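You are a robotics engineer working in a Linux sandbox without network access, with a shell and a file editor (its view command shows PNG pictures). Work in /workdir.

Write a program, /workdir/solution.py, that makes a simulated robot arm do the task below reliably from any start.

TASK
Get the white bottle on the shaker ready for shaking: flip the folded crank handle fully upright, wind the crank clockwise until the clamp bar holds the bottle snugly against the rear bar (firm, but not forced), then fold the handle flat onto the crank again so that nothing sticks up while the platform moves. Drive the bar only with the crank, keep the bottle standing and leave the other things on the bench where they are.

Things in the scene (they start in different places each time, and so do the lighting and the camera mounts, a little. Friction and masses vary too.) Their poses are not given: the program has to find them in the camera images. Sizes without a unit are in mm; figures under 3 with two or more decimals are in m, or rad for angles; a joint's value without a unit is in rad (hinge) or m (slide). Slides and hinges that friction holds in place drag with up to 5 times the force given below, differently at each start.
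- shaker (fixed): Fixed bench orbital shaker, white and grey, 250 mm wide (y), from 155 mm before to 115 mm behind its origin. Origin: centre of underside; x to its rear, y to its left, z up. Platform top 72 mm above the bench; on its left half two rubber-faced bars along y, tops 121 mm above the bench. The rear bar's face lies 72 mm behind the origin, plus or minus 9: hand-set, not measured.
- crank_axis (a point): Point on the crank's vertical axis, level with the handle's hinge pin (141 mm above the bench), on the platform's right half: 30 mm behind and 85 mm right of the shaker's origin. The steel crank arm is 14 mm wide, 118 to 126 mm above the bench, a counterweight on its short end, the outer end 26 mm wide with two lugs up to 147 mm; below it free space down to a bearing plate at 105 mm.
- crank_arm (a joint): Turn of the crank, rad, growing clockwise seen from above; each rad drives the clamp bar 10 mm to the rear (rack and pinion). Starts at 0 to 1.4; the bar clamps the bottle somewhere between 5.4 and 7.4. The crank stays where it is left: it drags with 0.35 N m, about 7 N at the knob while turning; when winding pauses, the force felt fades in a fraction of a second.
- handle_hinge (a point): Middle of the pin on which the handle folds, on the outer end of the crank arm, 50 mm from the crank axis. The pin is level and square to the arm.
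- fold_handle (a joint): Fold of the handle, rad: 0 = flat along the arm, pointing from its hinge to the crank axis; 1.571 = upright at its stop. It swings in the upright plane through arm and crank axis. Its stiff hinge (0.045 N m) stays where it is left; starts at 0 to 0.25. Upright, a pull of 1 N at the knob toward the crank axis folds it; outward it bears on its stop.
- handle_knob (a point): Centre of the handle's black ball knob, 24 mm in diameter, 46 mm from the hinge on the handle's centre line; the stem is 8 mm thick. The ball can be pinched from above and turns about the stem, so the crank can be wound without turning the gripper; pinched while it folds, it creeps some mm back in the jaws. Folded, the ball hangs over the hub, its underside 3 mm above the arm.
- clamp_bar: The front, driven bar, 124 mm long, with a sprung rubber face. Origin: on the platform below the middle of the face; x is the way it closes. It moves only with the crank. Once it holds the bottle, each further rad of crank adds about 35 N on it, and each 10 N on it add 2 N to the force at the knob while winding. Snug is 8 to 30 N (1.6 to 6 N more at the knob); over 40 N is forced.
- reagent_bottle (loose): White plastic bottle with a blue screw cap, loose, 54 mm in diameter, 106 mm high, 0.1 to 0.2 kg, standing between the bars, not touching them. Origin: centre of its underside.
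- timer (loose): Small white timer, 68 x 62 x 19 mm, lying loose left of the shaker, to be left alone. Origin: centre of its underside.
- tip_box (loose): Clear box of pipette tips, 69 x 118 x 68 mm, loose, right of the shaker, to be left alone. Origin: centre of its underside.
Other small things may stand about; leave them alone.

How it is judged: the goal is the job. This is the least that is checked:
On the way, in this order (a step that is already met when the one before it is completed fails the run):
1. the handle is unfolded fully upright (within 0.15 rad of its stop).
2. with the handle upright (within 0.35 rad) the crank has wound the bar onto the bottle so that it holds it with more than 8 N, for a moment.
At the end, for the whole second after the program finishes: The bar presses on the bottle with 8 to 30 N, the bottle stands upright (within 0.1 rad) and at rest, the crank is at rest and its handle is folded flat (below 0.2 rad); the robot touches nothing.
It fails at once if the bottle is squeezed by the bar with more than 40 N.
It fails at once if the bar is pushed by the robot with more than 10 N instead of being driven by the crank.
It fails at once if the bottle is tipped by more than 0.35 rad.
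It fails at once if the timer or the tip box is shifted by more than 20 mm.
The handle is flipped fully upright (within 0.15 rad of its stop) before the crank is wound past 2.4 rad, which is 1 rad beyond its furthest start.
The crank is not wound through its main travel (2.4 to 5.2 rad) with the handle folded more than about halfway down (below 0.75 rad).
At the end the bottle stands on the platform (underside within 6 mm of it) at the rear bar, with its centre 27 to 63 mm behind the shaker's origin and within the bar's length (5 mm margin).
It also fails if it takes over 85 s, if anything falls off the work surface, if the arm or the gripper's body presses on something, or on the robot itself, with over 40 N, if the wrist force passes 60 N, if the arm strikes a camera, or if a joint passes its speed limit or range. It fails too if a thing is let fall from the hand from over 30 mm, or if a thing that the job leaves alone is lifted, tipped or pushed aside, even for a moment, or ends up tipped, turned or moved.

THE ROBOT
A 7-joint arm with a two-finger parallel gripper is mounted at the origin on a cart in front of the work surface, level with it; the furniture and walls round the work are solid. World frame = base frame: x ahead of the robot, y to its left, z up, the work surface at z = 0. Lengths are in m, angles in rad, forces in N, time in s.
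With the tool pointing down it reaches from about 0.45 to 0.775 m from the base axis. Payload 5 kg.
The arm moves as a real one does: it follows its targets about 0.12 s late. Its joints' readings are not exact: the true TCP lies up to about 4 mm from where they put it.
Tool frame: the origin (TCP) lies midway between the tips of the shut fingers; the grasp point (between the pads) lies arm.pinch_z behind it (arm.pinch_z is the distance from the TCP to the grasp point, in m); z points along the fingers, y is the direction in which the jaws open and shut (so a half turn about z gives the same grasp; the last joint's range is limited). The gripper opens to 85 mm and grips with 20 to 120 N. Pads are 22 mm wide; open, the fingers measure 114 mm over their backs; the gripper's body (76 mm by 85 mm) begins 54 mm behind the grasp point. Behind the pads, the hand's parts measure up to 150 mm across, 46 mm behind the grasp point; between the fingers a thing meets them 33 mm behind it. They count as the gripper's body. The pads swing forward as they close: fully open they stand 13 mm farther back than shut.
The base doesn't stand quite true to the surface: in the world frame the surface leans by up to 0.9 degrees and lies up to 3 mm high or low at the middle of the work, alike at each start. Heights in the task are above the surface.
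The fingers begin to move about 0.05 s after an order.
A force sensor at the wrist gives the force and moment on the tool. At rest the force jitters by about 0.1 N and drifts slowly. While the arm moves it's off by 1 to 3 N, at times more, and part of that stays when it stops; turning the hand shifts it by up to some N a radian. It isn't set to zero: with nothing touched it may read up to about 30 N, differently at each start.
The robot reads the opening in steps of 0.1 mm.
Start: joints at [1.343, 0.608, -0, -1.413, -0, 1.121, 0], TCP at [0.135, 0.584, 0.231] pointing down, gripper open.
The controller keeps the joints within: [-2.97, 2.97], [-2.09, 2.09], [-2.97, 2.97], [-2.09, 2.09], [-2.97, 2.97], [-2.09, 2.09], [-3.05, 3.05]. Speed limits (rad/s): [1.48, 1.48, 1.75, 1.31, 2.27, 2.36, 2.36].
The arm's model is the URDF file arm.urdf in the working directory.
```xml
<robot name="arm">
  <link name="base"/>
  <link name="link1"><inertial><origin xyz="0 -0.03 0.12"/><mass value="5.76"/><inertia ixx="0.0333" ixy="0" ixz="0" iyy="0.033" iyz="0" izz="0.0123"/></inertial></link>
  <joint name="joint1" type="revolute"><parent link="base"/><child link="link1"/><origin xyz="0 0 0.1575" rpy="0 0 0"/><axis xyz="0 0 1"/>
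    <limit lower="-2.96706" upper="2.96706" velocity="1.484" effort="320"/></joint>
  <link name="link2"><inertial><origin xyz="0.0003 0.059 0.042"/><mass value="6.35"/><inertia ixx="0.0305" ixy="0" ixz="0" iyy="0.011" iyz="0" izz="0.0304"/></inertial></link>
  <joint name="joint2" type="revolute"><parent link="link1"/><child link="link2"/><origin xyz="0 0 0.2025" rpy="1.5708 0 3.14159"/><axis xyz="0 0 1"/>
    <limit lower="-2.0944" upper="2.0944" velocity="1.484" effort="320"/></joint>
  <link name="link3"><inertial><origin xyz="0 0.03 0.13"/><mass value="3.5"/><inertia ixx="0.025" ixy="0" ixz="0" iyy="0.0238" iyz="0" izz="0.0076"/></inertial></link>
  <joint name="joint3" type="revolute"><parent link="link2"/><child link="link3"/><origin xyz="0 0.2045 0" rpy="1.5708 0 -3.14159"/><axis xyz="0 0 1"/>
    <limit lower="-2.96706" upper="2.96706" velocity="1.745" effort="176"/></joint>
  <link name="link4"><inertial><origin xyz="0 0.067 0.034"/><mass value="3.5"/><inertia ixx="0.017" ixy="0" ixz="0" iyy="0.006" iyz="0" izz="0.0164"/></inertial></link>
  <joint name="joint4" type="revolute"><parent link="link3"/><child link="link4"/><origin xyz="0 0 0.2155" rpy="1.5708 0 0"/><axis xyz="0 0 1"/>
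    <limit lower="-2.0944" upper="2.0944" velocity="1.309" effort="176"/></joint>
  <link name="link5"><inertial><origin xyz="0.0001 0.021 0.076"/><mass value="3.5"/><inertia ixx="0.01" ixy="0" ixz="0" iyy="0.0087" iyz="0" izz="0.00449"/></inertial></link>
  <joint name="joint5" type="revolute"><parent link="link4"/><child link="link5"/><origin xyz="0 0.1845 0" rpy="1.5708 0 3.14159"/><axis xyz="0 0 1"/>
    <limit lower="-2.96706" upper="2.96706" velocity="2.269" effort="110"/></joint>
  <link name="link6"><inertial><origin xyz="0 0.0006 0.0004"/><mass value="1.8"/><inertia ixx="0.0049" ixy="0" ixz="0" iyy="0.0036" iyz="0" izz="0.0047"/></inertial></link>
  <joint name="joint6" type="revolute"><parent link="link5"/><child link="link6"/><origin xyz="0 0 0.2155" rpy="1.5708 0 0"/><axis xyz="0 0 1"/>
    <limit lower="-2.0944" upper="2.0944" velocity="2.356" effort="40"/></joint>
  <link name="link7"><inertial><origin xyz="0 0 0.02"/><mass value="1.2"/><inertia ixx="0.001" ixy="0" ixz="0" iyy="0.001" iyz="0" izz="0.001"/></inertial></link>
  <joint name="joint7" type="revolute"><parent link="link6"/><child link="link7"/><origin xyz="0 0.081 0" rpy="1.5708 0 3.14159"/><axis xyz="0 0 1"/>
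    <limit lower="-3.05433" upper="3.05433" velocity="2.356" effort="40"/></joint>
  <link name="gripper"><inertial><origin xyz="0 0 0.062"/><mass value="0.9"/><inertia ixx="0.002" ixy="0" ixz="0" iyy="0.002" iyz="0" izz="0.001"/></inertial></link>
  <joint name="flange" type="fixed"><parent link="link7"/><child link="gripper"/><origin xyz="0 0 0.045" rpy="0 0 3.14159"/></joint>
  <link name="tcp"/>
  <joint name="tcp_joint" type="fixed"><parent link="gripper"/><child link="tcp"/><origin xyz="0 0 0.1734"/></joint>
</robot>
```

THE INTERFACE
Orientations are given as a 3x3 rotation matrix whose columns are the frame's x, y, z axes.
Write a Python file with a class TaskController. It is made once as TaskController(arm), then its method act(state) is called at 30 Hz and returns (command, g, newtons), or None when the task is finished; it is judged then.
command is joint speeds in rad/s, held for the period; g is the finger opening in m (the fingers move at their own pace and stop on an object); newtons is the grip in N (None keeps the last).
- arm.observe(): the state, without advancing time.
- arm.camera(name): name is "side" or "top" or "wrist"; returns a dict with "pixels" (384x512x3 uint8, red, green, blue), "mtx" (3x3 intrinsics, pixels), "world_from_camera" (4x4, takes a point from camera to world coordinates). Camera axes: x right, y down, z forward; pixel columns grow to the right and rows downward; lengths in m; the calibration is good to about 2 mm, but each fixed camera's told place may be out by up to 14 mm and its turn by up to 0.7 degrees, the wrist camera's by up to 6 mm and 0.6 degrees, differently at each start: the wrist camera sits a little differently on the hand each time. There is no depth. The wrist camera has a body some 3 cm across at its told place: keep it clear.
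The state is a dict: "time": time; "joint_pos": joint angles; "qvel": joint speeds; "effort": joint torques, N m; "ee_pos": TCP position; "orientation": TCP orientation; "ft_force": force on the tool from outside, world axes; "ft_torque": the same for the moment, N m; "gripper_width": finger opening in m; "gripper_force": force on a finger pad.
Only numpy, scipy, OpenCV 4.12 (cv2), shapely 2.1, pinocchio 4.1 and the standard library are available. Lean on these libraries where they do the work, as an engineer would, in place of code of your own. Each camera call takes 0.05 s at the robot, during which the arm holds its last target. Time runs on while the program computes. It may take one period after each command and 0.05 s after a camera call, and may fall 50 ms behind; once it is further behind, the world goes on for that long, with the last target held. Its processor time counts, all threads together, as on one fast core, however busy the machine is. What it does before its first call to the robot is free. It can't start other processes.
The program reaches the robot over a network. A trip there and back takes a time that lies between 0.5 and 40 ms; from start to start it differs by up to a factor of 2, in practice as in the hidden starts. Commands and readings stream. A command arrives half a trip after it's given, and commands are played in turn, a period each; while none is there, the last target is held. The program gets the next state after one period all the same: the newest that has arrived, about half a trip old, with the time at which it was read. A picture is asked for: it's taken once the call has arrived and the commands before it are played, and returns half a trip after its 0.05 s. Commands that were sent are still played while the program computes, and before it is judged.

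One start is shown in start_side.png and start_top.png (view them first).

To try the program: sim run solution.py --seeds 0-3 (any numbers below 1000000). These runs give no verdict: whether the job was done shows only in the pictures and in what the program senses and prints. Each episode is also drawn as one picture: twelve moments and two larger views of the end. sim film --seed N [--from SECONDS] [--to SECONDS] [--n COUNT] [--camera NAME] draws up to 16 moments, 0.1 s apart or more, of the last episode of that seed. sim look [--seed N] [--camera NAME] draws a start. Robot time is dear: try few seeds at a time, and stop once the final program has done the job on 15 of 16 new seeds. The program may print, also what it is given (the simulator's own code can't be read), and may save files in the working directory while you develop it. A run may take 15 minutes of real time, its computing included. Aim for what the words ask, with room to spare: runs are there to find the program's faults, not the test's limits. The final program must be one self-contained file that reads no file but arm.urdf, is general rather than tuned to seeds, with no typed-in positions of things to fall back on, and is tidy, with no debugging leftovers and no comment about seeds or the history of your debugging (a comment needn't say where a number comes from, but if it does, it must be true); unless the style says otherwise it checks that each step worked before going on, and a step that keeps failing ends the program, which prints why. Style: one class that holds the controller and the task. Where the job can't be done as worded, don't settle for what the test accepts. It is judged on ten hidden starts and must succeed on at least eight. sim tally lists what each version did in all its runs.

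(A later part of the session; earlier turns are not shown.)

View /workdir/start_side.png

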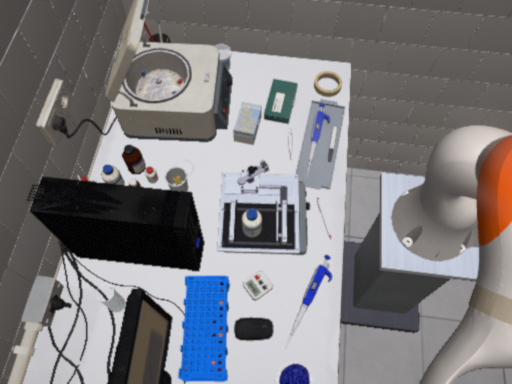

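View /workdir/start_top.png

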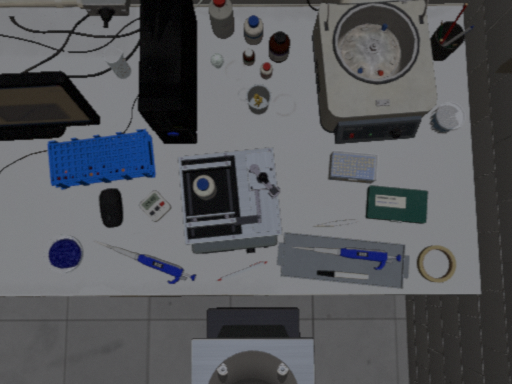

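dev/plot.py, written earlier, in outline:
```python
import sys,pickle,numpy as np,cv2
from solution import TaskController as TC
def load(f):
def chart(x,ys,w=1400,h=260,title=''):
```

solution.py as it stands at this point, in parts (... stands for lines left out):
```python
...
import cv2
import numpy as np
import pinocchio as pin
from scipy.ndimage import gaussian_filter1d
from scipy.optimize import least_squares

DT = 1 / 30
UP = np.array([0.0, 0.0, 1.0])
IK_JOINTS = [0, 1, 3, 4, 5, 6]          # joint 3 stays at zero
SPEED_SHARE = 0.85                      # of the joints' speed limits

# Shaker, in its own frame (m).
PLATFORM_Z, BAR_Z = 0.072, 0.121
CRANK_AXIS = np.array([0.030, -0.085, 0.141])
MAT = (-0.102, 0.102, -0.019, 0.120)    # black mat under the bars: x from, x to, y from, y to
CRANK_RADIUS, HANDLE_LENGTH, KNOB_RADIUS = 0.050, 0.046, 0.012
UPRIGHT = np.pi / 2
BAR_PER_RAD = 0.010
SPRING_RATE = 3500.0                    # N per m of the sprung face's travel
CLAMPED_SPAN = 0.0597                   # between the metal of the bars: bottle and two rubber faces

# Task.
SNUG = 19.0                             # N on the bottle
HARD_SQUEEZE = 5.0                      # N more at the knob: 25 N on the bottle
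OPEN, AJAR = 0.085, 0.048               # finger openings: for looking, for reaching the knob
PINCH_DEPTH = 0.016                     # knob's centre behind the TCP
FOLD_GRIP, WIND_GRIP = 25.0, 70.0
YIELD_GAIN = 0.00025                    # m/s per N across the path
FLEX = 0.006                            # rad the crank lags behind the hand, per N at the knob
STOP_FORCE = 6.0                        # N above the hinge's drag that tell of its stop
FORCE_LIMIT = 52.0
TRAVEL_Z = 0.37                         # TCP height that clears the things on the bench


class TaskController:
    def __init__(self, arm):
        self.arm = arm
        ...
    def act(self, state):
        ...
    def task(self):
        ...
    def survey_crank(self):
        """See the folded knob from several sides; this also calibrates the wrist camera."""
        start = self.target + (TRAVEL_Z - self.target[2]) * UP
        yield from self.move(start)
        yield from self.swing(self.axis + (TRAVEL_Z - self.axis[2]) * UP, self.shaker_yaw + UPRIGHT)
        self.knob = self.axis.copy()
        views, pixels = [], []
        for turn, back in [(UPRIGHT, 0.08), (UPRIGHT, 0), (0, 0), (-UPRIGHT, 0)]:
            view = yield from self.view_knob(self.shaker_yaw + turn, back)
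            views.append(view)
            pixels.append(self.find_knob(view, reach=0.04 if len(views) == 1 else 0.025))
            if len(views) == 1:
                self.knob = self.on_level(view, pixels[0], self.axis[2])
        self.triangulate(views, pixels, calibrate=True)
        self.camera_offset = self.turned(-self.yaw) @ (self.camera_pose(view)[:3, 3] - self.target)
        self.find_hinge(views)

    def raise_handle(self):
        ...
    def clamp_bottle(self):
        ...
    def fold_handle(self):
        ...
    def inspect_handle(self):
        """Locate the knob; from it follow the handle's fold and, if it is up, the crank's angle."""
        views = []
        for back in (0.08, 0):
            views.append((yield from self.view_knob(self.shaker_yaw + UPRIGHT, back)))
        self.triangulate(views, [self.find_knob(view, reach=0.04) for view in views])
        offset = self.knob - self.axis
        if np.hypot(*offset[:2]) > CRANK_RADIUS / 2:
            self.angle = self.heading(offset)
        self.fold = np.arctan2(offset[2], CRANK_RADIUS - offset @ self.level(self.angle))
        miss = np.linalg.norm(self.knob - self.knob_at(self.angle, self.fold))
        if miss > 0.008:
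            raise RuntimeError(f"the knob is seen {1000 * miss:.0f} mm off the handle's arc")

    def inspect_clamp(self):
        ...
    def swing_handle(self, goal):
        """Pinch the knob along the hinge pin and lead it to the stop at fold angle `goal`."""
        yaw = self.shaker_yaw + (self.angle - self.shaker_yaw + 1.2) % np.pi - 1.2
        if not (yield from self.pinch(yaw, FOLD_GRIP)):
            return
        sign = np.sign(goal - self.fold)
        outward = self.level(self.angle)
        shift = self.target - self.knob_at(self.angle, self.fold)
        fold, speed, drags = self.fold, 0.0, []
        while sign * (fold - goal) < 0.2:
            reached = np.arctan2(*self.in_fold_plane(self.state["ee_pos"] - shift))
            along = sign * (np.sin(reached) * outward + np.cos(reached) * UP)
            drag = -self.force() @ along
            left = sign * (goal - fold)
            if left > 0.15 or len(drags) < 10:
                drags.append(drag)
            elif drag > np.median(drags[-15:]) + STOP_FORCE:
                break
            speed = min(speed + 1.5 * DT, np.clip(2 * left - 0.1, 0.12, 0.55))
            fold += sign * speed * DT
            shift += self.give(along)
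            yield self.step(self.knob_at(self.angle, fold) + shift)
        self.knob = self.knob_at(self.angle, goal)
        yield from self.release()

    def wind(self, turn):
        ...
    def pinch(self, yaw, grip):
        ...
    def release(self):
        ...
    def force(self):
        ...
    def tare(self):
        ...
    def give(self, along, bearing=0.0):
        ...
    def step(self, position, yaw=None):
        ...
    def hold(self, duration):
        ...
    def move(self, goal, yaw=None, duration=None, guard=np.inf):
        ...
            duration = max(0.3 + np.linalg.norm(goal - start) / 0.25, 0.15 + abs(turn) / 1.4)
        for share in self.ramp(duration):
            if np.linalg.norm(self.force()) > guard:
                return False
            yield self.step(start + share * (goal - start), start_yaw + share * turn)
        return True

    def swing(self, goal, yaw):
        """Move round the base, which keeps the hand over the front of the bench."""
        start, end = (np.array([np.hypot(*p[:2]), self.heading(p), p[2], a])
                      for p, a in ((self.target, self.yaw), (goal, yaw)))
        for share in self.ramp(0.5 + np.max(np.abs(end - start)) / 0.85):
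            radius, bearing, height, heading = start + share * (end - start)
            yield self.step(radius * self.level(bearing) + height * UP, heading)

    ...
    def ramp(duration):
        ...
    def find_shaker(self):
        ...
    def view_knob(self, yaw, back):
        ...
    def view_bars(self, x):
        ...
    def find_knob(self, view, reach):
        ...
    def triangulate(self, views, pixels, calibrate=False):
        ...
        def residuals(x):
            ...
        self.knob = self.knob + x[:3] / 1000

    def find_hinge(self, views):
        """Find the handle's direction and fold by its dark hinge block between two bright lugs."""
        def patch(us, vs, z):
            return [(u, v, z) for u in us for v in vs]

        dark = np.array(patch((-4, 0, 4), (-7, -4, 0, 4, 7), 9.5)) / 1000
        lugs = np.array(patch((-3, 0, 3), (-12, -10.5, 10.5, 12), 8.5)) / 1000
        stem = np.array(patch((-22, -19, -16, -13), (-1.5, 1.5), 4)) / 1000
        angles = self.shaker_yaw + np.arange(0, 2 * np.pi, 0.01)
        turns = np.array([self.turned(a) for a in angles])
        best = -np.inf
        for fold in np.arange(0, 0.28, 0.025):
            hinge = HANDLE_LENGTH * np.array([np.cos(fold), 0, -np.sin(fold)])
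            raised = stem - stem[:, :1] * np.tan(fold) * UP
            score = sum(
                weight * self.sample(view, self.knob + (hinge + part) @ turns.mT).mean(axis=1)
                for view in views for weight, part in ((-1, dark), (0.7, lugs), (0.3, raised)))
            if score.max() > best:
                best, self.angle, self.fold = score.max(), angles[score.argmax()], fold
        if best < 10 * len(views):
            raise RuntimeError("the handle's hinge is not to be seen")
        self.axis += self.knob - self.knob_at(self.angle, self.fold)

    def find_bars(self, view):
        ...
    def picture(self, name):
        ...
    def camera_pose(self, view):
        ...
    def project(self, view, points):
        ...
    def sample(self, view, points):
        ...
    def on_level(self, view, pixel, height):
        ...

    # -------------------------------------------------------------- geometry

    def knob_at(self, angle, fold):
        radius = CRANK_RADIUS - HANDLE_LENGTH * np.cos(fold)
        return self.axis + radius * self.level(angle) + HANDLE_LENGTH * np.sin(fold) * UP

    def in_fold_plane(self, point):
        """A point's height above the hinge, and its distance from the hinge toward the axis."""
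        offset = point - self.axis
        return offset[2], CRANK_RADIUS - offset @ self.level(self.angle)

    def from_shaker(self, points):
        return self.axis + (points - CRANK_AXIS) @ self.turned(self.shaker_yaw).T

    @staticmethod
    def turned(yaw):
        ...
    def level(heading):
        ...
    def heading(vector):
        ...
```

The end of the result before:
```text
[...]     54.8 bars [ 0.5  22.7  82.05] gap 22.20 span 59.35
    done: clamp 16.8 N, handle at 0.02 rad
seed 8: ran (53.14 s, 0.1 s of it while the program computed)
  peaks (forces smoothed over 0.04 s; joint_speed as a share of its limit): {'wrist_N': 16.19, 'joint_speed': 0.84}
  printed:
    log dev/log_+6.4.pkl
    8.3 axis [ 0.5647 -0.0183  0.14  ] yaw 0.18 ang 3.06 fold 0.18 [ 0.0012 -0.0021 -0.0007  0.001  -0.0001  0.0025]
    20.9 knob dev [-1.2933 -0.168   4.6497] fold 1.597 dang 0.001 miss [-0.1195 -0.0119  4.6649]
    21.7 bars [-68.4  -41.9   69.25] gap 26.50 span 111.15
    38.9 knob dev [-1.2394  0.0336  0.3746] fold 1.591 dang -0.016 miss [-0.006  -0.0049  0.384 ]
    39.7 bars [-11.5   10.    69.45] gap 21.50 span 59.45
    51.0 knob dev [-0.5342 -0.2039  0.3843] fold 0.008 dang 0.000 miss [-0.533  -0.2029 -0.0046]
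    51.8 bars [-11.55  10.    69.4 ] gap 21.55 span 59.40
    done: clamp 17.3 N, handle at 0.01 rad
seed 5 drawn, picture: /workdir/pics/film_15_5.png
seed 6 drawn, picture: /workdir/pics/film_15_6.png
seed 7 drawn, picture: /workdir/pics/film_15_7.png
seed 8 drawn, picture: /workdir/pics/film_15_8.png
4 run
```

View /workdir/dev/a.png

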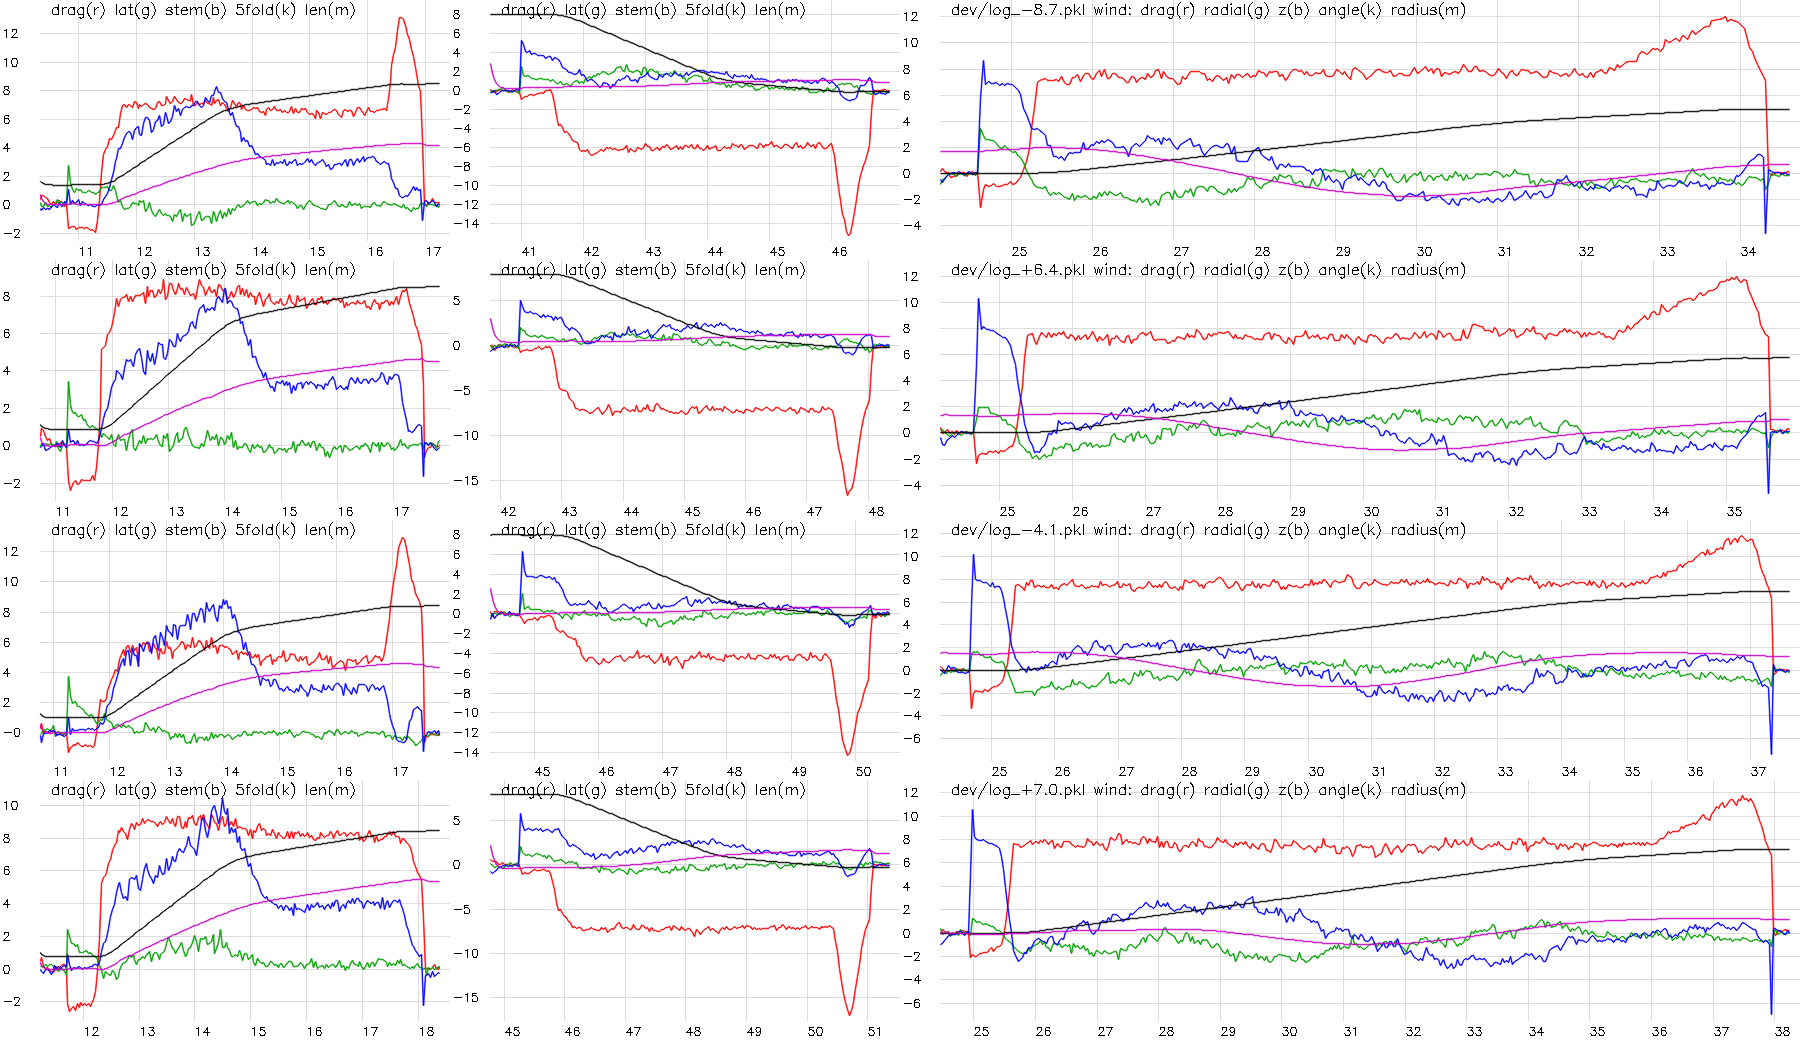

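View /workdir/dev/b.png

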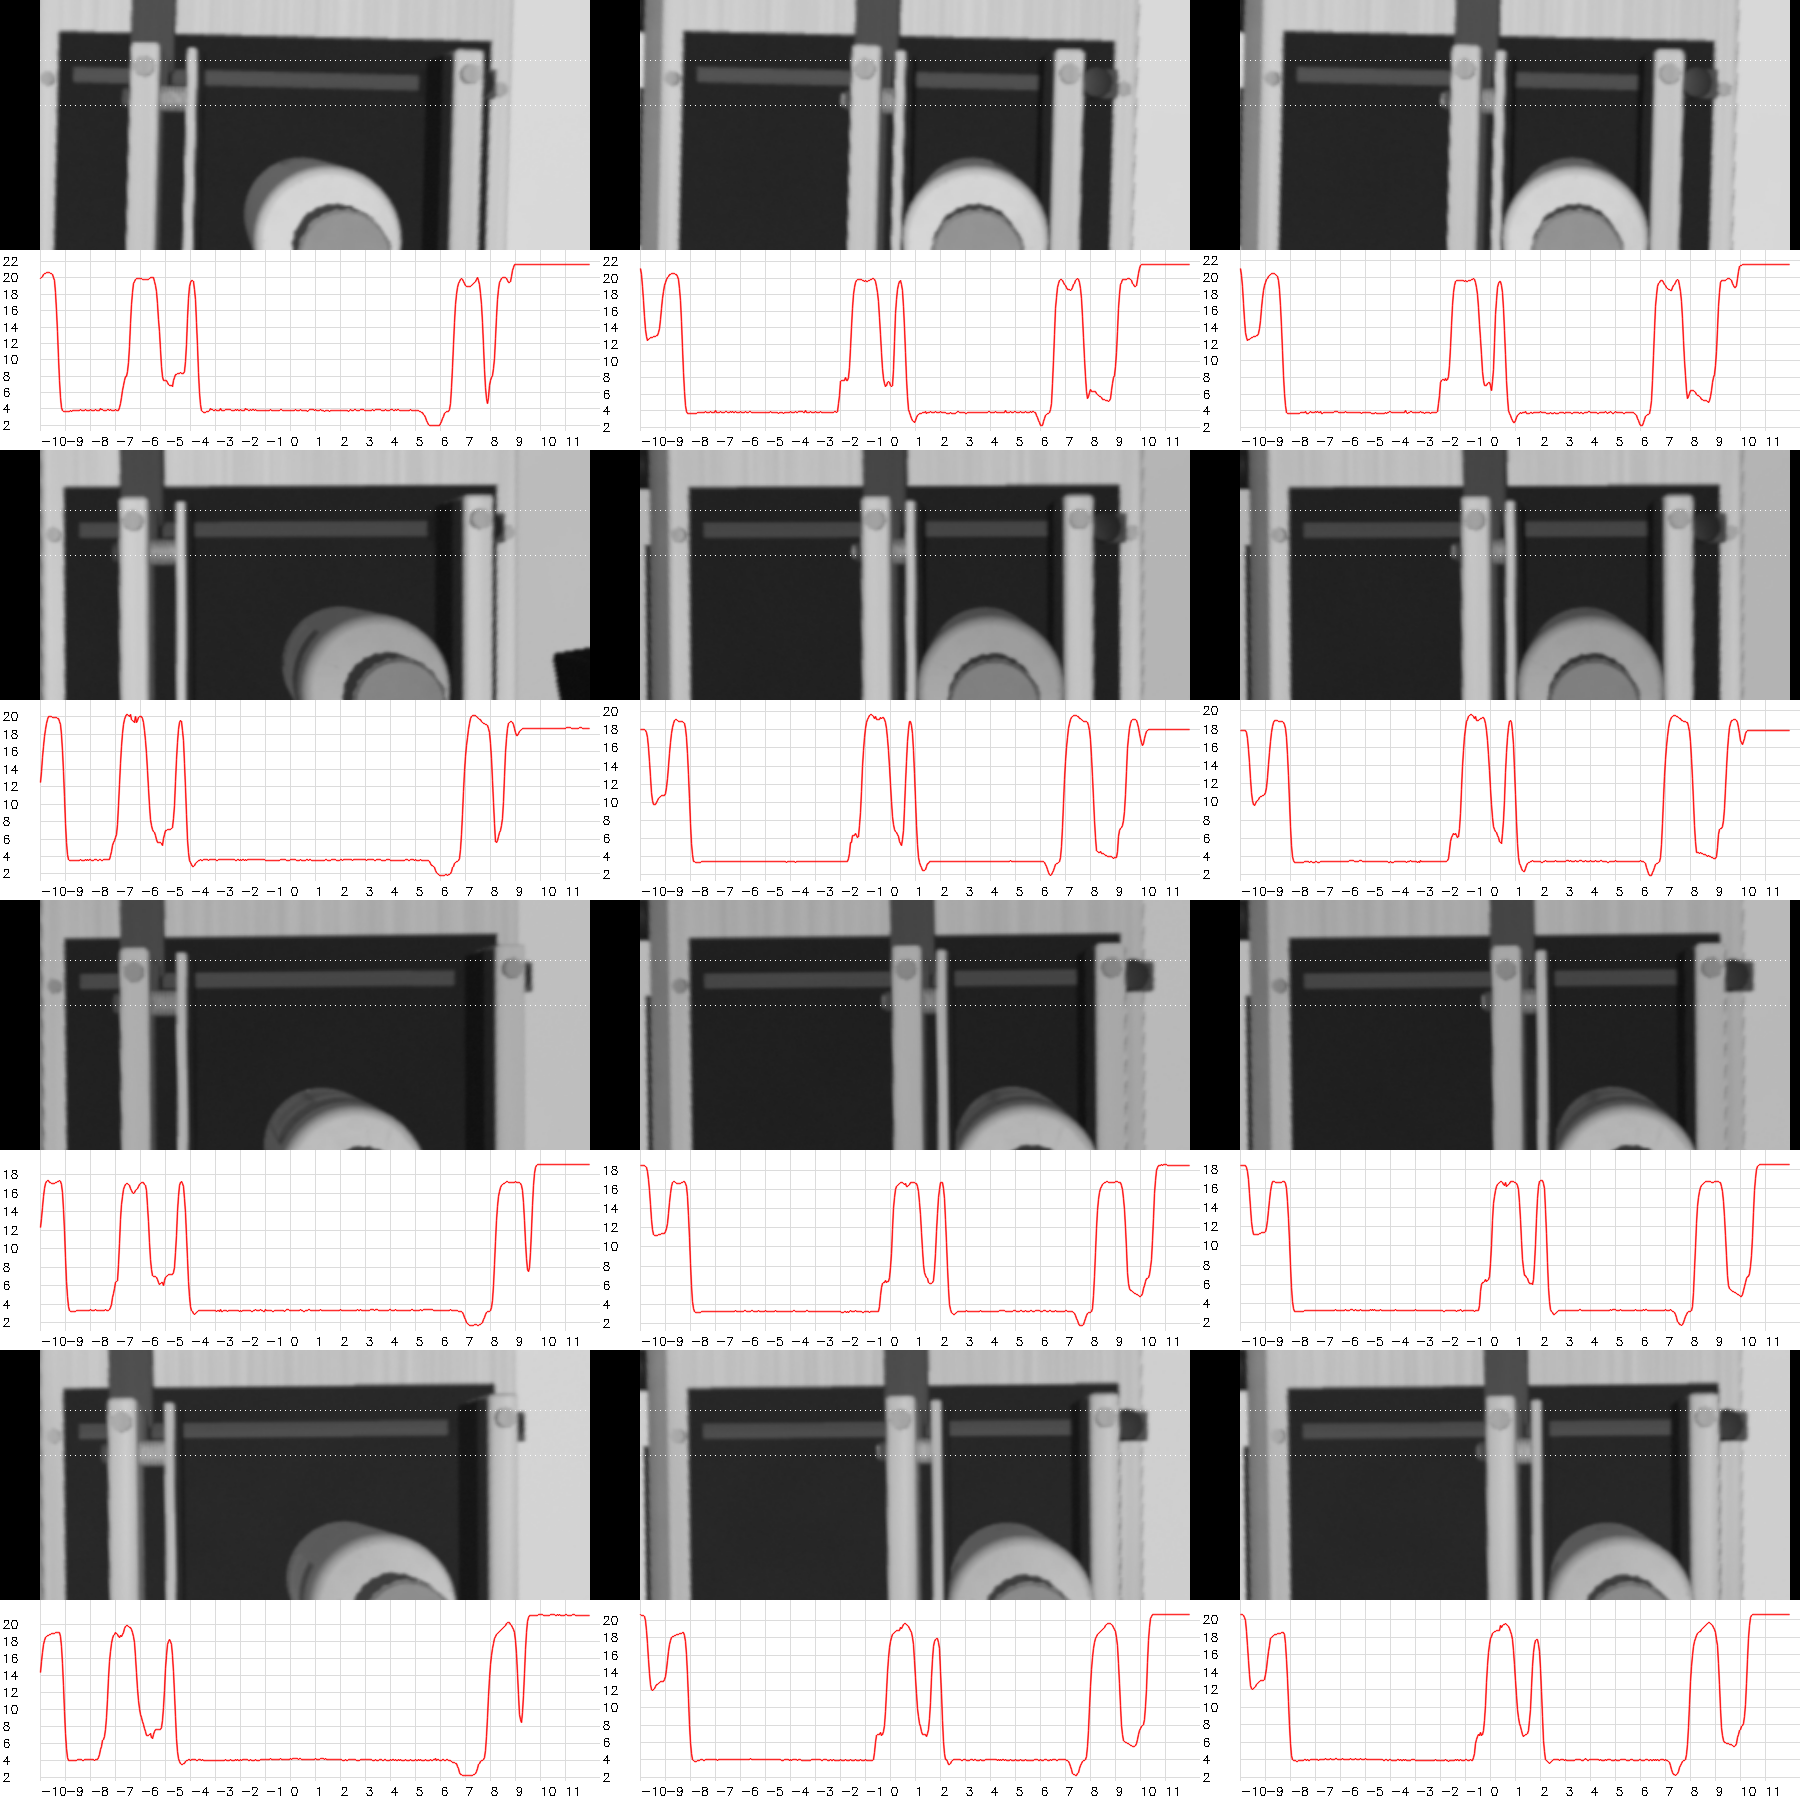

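```bash
cd /workdir; python - <<'E'
s=open('solution.py').read()
def rep(a,b):
    global s
    assert s.count(a)==1,a
    s=s.replace(a,b)
rep("(-7, -4, 0, 4, 7), 9.5)","(-7, -4, 0, 4, 7), 5)")
rep("(-12, -10.5, 10.5, 12), 8.5)","(-12, -10.5, 10.5, 12), 4)")
rep("(-1.5, 1.5), 4)","(-1.5, 1.5), 2)")
rep("sign * (fold - goal) < 0.2:","sign * (fold - goal) < 0.35:")
open('solution.py','w').write(s)
E
cat > dev/off3.py <<'E'
from plot import *
np.set_printoptions(precision=2,suppress=True)
for f in sys.argv[1:]:
  L=load(f); V=[e for e in L if e[0]=='v']; g=lambda e:dict(e[2],grey=e[2]['grey'].astype(np.float32))
  T=TC.__new__(TC); T.__dict__.update(V[2][4]); T.mount_error=np.zeros(6); T.axis=T.axis.copy()
  vs=[g(e) for e in V[1:5]]; T.triangulate(vs,[T.find_knob(v,.025) for v in vs],True); T.find_hinge(vs)
  T.knob=T.knob_at(T.angle,np.pi/2); k=T.knob.copy(); vs=[g(e) for e in V[5:7]]; T.triangulate(vs,[T.find_knob(v,.04) for v in vs])
  print(f,T.fold,(T.knob-k)@T.turned(T.angle)*1000)
E
python dev/off3.py dev/log_* dev/old/log_*
```

```text
dev/log_+6.4.pkl 0.07500000000000001 [0.71 0.03 0.11]
dev/log_+7.0.pkl 0.05 [-0.51 -0.66  1.51]
dev/log_-4.1.pkl 0.1 [0.79 0.19 0.42]
dev/log_-8.7.pkl 0.17500000000000002 [ 0.65  0.23 -0.1 ]
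dev/old/log_+3.7.pkl 0.125 [ 0.77 -0.3   0.93]
dev/old/log_-11.9.pkl 0.25 [0.98 0.26 0.27]
dev/old/log_-13.6.pkl 0.17500000000000002 [0.93 0.7  0.62]
dev/old/log_-9.1.pkl 0.225 [ 0.88 -0.78  1.81]
```

```bash
cd /workdir; python - <<'E'
s=open('solution.py').read()
def rep(a,b):
    global s
    assert s.count(a)==1,a
    s=s.replace(a,b)
rep("self.fold, 0.0, []","self.fold, 0.0, [FOLD_DRAG]")
rep("if left > 0.15 or len(drags) < 10:","if left > 0.15:")
rep("np.median(drags[-15:]) + STOP_FORCE","max(drags[-15:]) + STOP_FORCE")
rep("STOP_FORCE = 6.0                        # N above the hinge's drag that tell of its stop\n",
"FOLD_DRAG = 8.0                         # N, usual drag of hinge and pads while the handle swings\nSTOP_FORCE = 5.5                        # N above that drag that tell of the hinge's stop\n")
rep("UPRIGHT = np.pi / 2\n","UPRIGHT = QUARTER_TURN\n")
rep("UP = np.array([0.0, 0.0, 1.0])\n","UP = np.array([0.0, 0.0, 1.0])\nQUARTER_TURN = np.pi / 2\n")
s=s.replace("self.shaker_yaw + UPRIGHT","self.shaker_yaw + QUARTER_TURN")
rep("[(UPRIGHT, 0.08), (UPRIGHT, 0), (0, 0), (-UPRIGHT, 0)]","[(QUARTER_TURN, 0.08), (QUARTER_TURN, 0), (0, 0), (-QUARTER_TURN, 0)]")
rep('''        start = self.target + (TRAVEL_Z - self.target[2]) * UP
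        yield from self.move(start)
        yield from self.swing(self.axis + (TRAVEL_Z - self.axis[2]) * UP, self.shaker_yaw + QUARTER_TURN)
''','''        yield from self.move(np.r_[self.target[:2], TRAVEL_Z])
        yield from self.travel(np.r_[self.axis[:2], TRAVEL_Z], self.shaker_yaw + QUARTER_TURN)
''')
rep("def swing(self","def travel(self")
rep("self.fold = np.arctan2(offset[2], CRANK_RADIUS - offset @ self.level(self.angle))","self.fold = self.fold_at(self.knob)")
rep("np.arctan2(*self.in_fold_plane(self.state[\"ee_pos\"] - shift))","self.fold_at(self.state[\"ee_pos\"] - shift)")
rep('''    def in_fold_plane(self, point):
        """A point's height above the hinge, and its distance from the hinge toward the axis."""
        offset = point - self.axis
        return offset[2], CRANK_RADIUS - offset @ self.level(self.angle)
''','''    def fold_at(self, point):
        """Fold angle at which the handle points at `point`."""
        offset = point - self.axis
        return np.arctan2(offset[2], CRANK_RADIUS - offset @ self.level(self.angle))
''')
rep('''        yaw = self.shaker_yaw + (self.angle - self.shaker_yaw + 1.2) % np.pi - 1.2
''','''        # Of the two like grasps, take the one that keeps the last joint well within its range.
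        yaw = self.shaker_yaw + (self.angle - self.shaker_yaw + 1.2) % np.pi - 1.2
''')
rep('''        dark = np.array(patch(''','''        # Sample points in mm from the hinge: outward along the arm, along the pin, up.
        dark = np.array(patch(''')
rep("CLAMPED_SPAN = 0.0597                    #","CLAMPED_SPAN = 0.0597                   #") if "CLAMPED_SPAN = 0.0597                    #" in s else None
open('solution.py','w').write(s)
E
sed -n 1,260p solution.py; sim run solution.py --seeds 100-107
```

```text
"""Clamp the bottle on the shaker: raise the crank handle, wind the bar snug, fold the handle.

The top camera finds the shaker. The wrist camera finds the knob and measures the bars; the
compression of the clamp bar's sprung face serves as the gauge of the clamping force. The knob is
pinched from above and led along its arcs, with the hand yielding to forces across the path.
"""
import cv2
import numpy as np
import pinocchio as pin
from scipy.ndimage import gaussian_filter1d
from scipy.optimize import least_squares

DT = 1 / 30
UP = np.array([0.0, 0.0, 1.0])
QUARTER_TURN = np.pi / 2
IK_JOINTS = [0, 1, 3, 4, 5, 6]          # joint 3 stays at zero
SPEED_SHARE = 0.85                      # of the joints' speed limits

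# Shaker, in its own frame (m).
PLATFORM_Z, BAR_Z = 0.072, 0.121
CRANK_AXIS = np.array([0.030, -0.085, 0.141])
MAT = (-0.102, 0.102, -0.019, 0.120)    # black mat under the bars: x from, x to, y from, y to
CRANK_RADIUS, HANDLE_LENGTH, KNOB_RADIUS = 0.050, 0.046, 0.012
UPRIGHT = QUARTER_TURN
BAR_PER_RAD = 0.010
SPRING_RATE = 3500.0                    # N per m of the sprung face's travel
CLAMPED_SPAN = 0.0597                   # between the metal of the bars: bottle and two rubber faces

# Task.
SNUG = 19.0                             # N on the bottle
HARD_SQUEEZE = 5.0                      # N more at the knob: 25 N on the bottle
OPEN, AJAR = 0.085, 0.048               # finger openings: for looking, for reaching the knob
PINCH_DEPTH = 0.016                     # knob's centre behind the TCP
FOLD_GRIP, WIND_GRIP = 25.0, 70.0
YIELD_GAIN = 0.00025                    # m/s per N across the path
FLEX = 0.006                            # rad the crank lags behind the hand, per N at the knob
FOLD_DRAG = 8.0                         # N, usual drag of hinge and pads while the handle swings
STOP_FORCE = 5.5                        # N above that drag that tell of the hinge's stop
FORCE_LIMIT = 52.0
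TRAVEL_Z = 0.37                         # TCP height that clears the things on the bench


class TaskController:
    def __init__(self, arm):
        self.arm = arm
        self.model = pin.buildModelFromUrdf("arm.urdf")
        self.data = self.model.createData()
        self.tcp_frame = self.model.getFrameId("tcp")
        self.state = arm.observe()
        self.q = np.array(self.state["joint_pos"])
        self.target = np.array(self.state["ee_pos"])
        self.yaw = self.heading(self.state["orientation"][:, 0])
        self.opening, self.grip = OPEN, FOLD_GRIP
        self.force_zero = np.zeros(3)
        self.mount_error = np.zeros(6)  # wrist camera: shift and turn, in its own frame
        self.camera_offset = None       # wrist camera from the TCP, with the hand's yaw at zero
        self.shaker_yaw = None
        self.axis = None                # crank axis at the height of the hinge
        self.angle = None               # heading of the crank arm; winding lessens it
        self.fold = None
        self.knob = None
        self.free_gap = None            # clamp bar's front to its face plate's rear, unloaded
        self.script = self.task()

    def act(self, state):
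        self.state = state
        try:
            speeds = next(self.script, None)
        except RuntimeError as error:
            print(f"stopped at {state['time']:.1f} s: {error}")
            return None
        return None if speeds is None else (speeds, self.opening, self.grip)

    # ------------------------------------------------------------------ task

    def task(self):
        self.find_shaker()
        yield from self.survey_crank()
        yield from self.raise_handle()
        yield from self.clamp_bottle()
        yield from self.fold_handle()
        force, _ = yield from self.inspect_clamp()
        if not 8 <= force <= 30:
            raise RuntimeError(f"with the handle folded the bar presses with {force:.0f} N")
        print(f"done: clamp {force:.1f} N, handle at {self.fold:.2f} rad")

    def survey_crank(self):
        """See the folded knob from several sides; this also calibrates the wrist camera."""
        yield from self.move(np.r_[self.target[:2], TRAVEL_Z])
        yield from self.travel(np.r_[self.axis[:2], TRAVEL_Z], self.shaker_yaw + QUARTER_TURN)
        self.knob = self.axis.copy()
        views, pixels = [], []
        for turn, back in [(QUARTER_TURN, 0.08), (QUARTER_TURN, 0), (0, 0), (-QUARTER_TURN, 0)]:
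            view = yield from self.view_knob(self.shaker_yaw + turn, back)
            views.append(view)
            pixels.append(self.find_knob(view, reach=0.04 if len(views) == 1 else 0.025))
            if len(views) == 1:
                self.knob = self.on_level(view, pixels[0], self.axis[2])
        self.triangulate(views, pixels, calibrate=True)
        self.camera_offset = self.turned(-self.yaw) @ (self.camera_pose(view)[:3, 3] - self.target)
        self.find_hinge(views)

    def raise_handle(self):
        for _ in range(3):
            yield from self.swing_handle(UPRIGHT)
            yield from self.inspect_handle()
            if self.fold > UPRIGHT - 0.08:
                self.axis[2] = self.knob[2] - HANDLE_LENGTH
                return
        raise RuntimeError(f"the handle will not stand upright (at {self.fold:.2f} rad)")

    def clamp_bottle(self):
        force, slack = yield from self.inspect_clamp()
        if not 0.03 < slack < 0.085:
            raise RuntimeError(f"the bar is seen {1000 * slack:.0f} mm from clamping: not credible")
        for tolerance in (5, 7, 9):
            yield from self.wind((slack + (SNUG - force) / SPRING_RATE) / BAR_PER_RAD)
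            yield from self.inspect_handle()
            force, slack = yield from self.inspect_clamp()
            if abs(force - SNUG) < tolerance:
                return
            if self.fold < UPRIGHT - 0.2:
                yield from self.raise_handle()
        raise RuntimeError(f"the clamp will not come snug ({force:.0f} N)")

    def fold_handle(self):
        for _ in range(3):
            yield from self.swing_handle(0.0)
            yield from self.inspect_handle()
            if self.fold < 0.1:
                return
        raise RuntimeError(f"the handle will not fold flat (at {self.fold:.2f} rad)")

    def inspect_handle(self):
        """Locate the knob; from it follow the handle's fold and, if it is up, the crank's angle."""
        views = []
        for back in (0.08, 0):
            views.append((yield from self.view_knob(self.shaker_yaw + QUARTER_TURN, back)))
        self.triangulate(views, [self.find_knob(view, reach=0.04) for view in views])
        offset = self.knob - self.axis
        if np.hypot(*offset[:2]) > CRANK_RADIUS / 2:
            self.angle = self.heading(offset)
        self.fold = self.fold_at(self.knob)
        miss = np.linalg.norm(self.knob - self.knob_at(self.angle, self.fold))
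        if miss > 0.008:
            raise RuntimeError(f"the knob is seen {1000 * miss:.0f} mm off the handle's arc")

    def inspect_clamp(self):
        """Return the force on the bottle and the travel the bar has left before it clamps."""
        first = self.free_gap is None
        view = yield from self.view_bars(-0.035 if first else 0.025)
        bar, plate, rear = self.find_bars(view)
        if first:
            self.free_gap = plate - bar
        force = SPRING_RATE * (self.free_gap - (plate - bar))
        slack = rear - plate - CLAMPED_SPAN
        if force < 4:
            return 0.0, max(slack, 0.0)
        if abs(slack) > 0.004:
            raise RuntimeError("the bar presses, but not on the standing bottle")
        return force, 0.0

    # ---------------------------------------------------------- manipulation

    def swing_handle(self, goal):
        """Pinch the knob along the hinge pin and lead it to the stop at fold angle `goal`."""
        # Of the two like grasps, take the one that keeps the last joint well within its range.
        yaw = self.shaker_yaw + (self.angle - self.shaker_yaw + 1.2) % np.pi - 1.2
        if not (yield from self.pinch(yaw, FOLD_GRIP)):
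            return
        sign = np.sign(goal - self.fold)
        outward = self.level(self.angle)
        shift = self.target - self.knob_at(self.angle, self.fold)
        fold, speed, drags = self.fold, 0.0, [FOLD_DRAG]
        while sign * (fold - goal) < 0.35:
            reached = self.fold_at(self.state["ee_pos"] - shift)
            along = sign * (np.sin(reached) * outward + np.cos(reached) * UP)
            drag = -self.force() @ along
            left = sign * (goal - fold)
            if left > 0.15:
                drags.append(drag)
            elif drag > max(drags[-15:]) + STOP_FORCE:
                break
            speed = min(speed + 1.5 * DT, np.clip(2 * left - 0.1, 0.12, 0.55))
            fold += sign * speed * DT
            shift += self.give(along)
            yield self.step(self.knob_at(self.angle, fold) + shift)
        self.knob = self.knob_at(self.angle, goal)
        yield from self.release()

    def wind(self, turn):
        """Turn the crank by `turn` rad clockwise; stop short if the knob tells of a hard squeeze."""
        if not (yield from self.pinch(self.shaker_yaw, WIND_GRIP)):
            return
        sign, fold = np.sign(turn), min(self.fold, UPRIGHT)
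        shift = self.target - self.knob_at(self.angle, fold)
        led, done, speed, drags = 0.0, 0.0, 0.0, []
        while done < abs(turn):
            outward = self.level(self.heading(self.state["ee_pos"] - shift - self.axis))
            along = sign * np.cross(outward, UP)
            drags.append((led, -self.force() @ along))
            latest = np.mean([drag for _, drag in drags[-5:]])
            earlier = [drag for at, drag in drags if max(0.2, led - 1.4) < at < led - 0.7]
            if len(earlier) > 10 and latest > np.median(earlier) + HARD_SQUEEZE:
                break
            left = abs(turn) - done
            speed = min(speed + DT, np.clip(left / 2, 0.35, 0.7), 0.05 + np.sqrt(2 * left))
            led += speed * DT
            done = led - FLEX * max(latest, 0.0)
            shift += self.give(along, bearing=-2.0 * outward)   # keeps the handle on its stop
            yield self.step(self.knob_at(self.angle - sign * led, fold) + shift)
        self.angle -= sign * done
        self.knob = self.knob_at(self.angle, fold)
        yield from self.release()

    def pinch(self, yaw, grip):
        """Take the knob from above. Returns whether it is held; if not, the hand is clear again."""
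        self.opening, self.grip = AJAR, FOLD_GRIP
        yield from self.move(self.knob + 0.035 * UP, yaw)
        yield from self.tare()
        if (yield from self.move(self.knob - PINCH_DEPTH * UP, duration=0.9, guard=10.0)):
            yield from self.tare()
            self.opening = 0.0
            for _ in range(40):
                yield self.step(self.target + self.give(UP))
                if self.state["gripper_force"] > 10:
                    break
            self.grip = grip
            for _ in range(12):
                yield self.step(self.target + self.give(UP))
            if abs(self.state["gripper_width"] - 2 * KNOB_RADIUS) < 0.005:
                return True
        print("missed the knob")
        self.opening = AJAR
        yield from self.move(self.knob + 0.035 * UP, duration=1.0)
        self.opening = OPEN
        return False

    def release(self):
        """Let the forces on the knob die away, open, and rise clear of it."""
        for _ in range(12):
            yield self.step(self.target + self.give(np.zeros(3)))
        self.opening = AJAR
        yield from self.hold(0.4)
        yield from self.move(self.target + 0.05 * UP, duration=0.6)
        self.opening = OPEN

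    def force(self):
        return self.state["ft_force"] - self.force_zero

    def tare(self):
        yield from self.hold(0.17)
        readings = []
        for _ in range(3):
            yield self.step(self.target)
            readings.append(self.state["ft_force"])
        self.force_zero = np.mean(readings, axis=0)

    def give(self, along, bearing=0.0):
        """One period's yielding to the force square to `along`, less a wanted bearing force."""
seed 100: ran (56.14 s, 0.1 s of it while the program computed)
  peaks (forces smoothed over 0.04 s; joint_speed as a share of its limit): {'wrist_N': 16.07, 'joint_speed': 0.84}
  printed:
    done: clamp 19.2 N, handle at 0.01 rad
seed 101: ran (56.88 s, 0.1 s of it while the program computed)
  peaks (forces smoothed over 0.04 s; joint_speed as a share of its limit): {'wrist_N': 13.18, 'joint_speed': 0.84}
  printed:
    done: clamp 15.4 N, handle at 0.01 rad
seed 102: ran (57.66 s, 0.08 s of it while the program computed)
  peaks (forces smoothed over 0.04 s; joint_speed as a share of its limit): {'wrist_N': 14.97, 'joint_speed': 0.84}
  printed:
    done: clamp 18.7 N, handle at 0.02 rad
seed 103: ran (55.38 s, 0.1 s of it while the program computed)
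  peaks (forces smoothed over 0.04 s; joint_speed as a share of its limit): {'wrist_N': 15.74, 'joint_speed': 0.84}
  printed:
    done: clamp 16.8 N, handle at 0.01 rad
seed 104: ran (54.62 s, 0.11 s of it while the program computed)
  peaks (forces smoothed over 0.04 s; joint_speed as a share of its limit): {'wrist_N': 14.49, 'joint_speed': 0.84}
  printed:
    done: clamp 18.4 N, handle at 0.01 rad
seed 105: ran (54.88 s, 0.07 s of it while the program computed)
  peaks (forces smoothed over 0.04 s; joint_speed as a share of its limit): {'wrist_N': 14.12, 'joint_speed': 0.84}
  printed:
    done: clamp 15.9 N, handle at 0.01 rad
seed 106: ran (21.86 s, 0.1 s of it while the program computed)
  peaks (forces smoothed over 0.04 s; joint_speed as a share of its limit): {'wrist_N': 12.48, 'joint_speed': 0.81}
  printed:
    stopped at 20.5 s: the views of the knob disagree by 16 pixels
seed 107: ran (52.23 s, 0.09 s of it while the program computed)
  peaks (forces smoothed over 0.04 s; joint_speed as a share of its limit): {'wrist_N': 13.83, 'joint_speed': 0.84}
  printed:
    done: clamp 16.1 N, handle at 0.01 rad
seed 100 drawn, picture: /workdir/pics/film_23_100.png
seed 101 drawn, picture: /workdir/pics/film_23_101.png
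seed 102 drawn, picture: /workdir/pics/film_23_102.png
seed 103 drawn, picture: /workdir/pics/film_23_103.png
seed 104 drawn, picture: /workdir/pics/film_23_104.png
seed 105 drawn, picture: /workdir/pics/film_23_105.png
seed 106 drawn, picture: /workdir/pics/film_23_106.png
seed 107 drawn, picture: /workdir/pics/film_23_107.png
8 run
```

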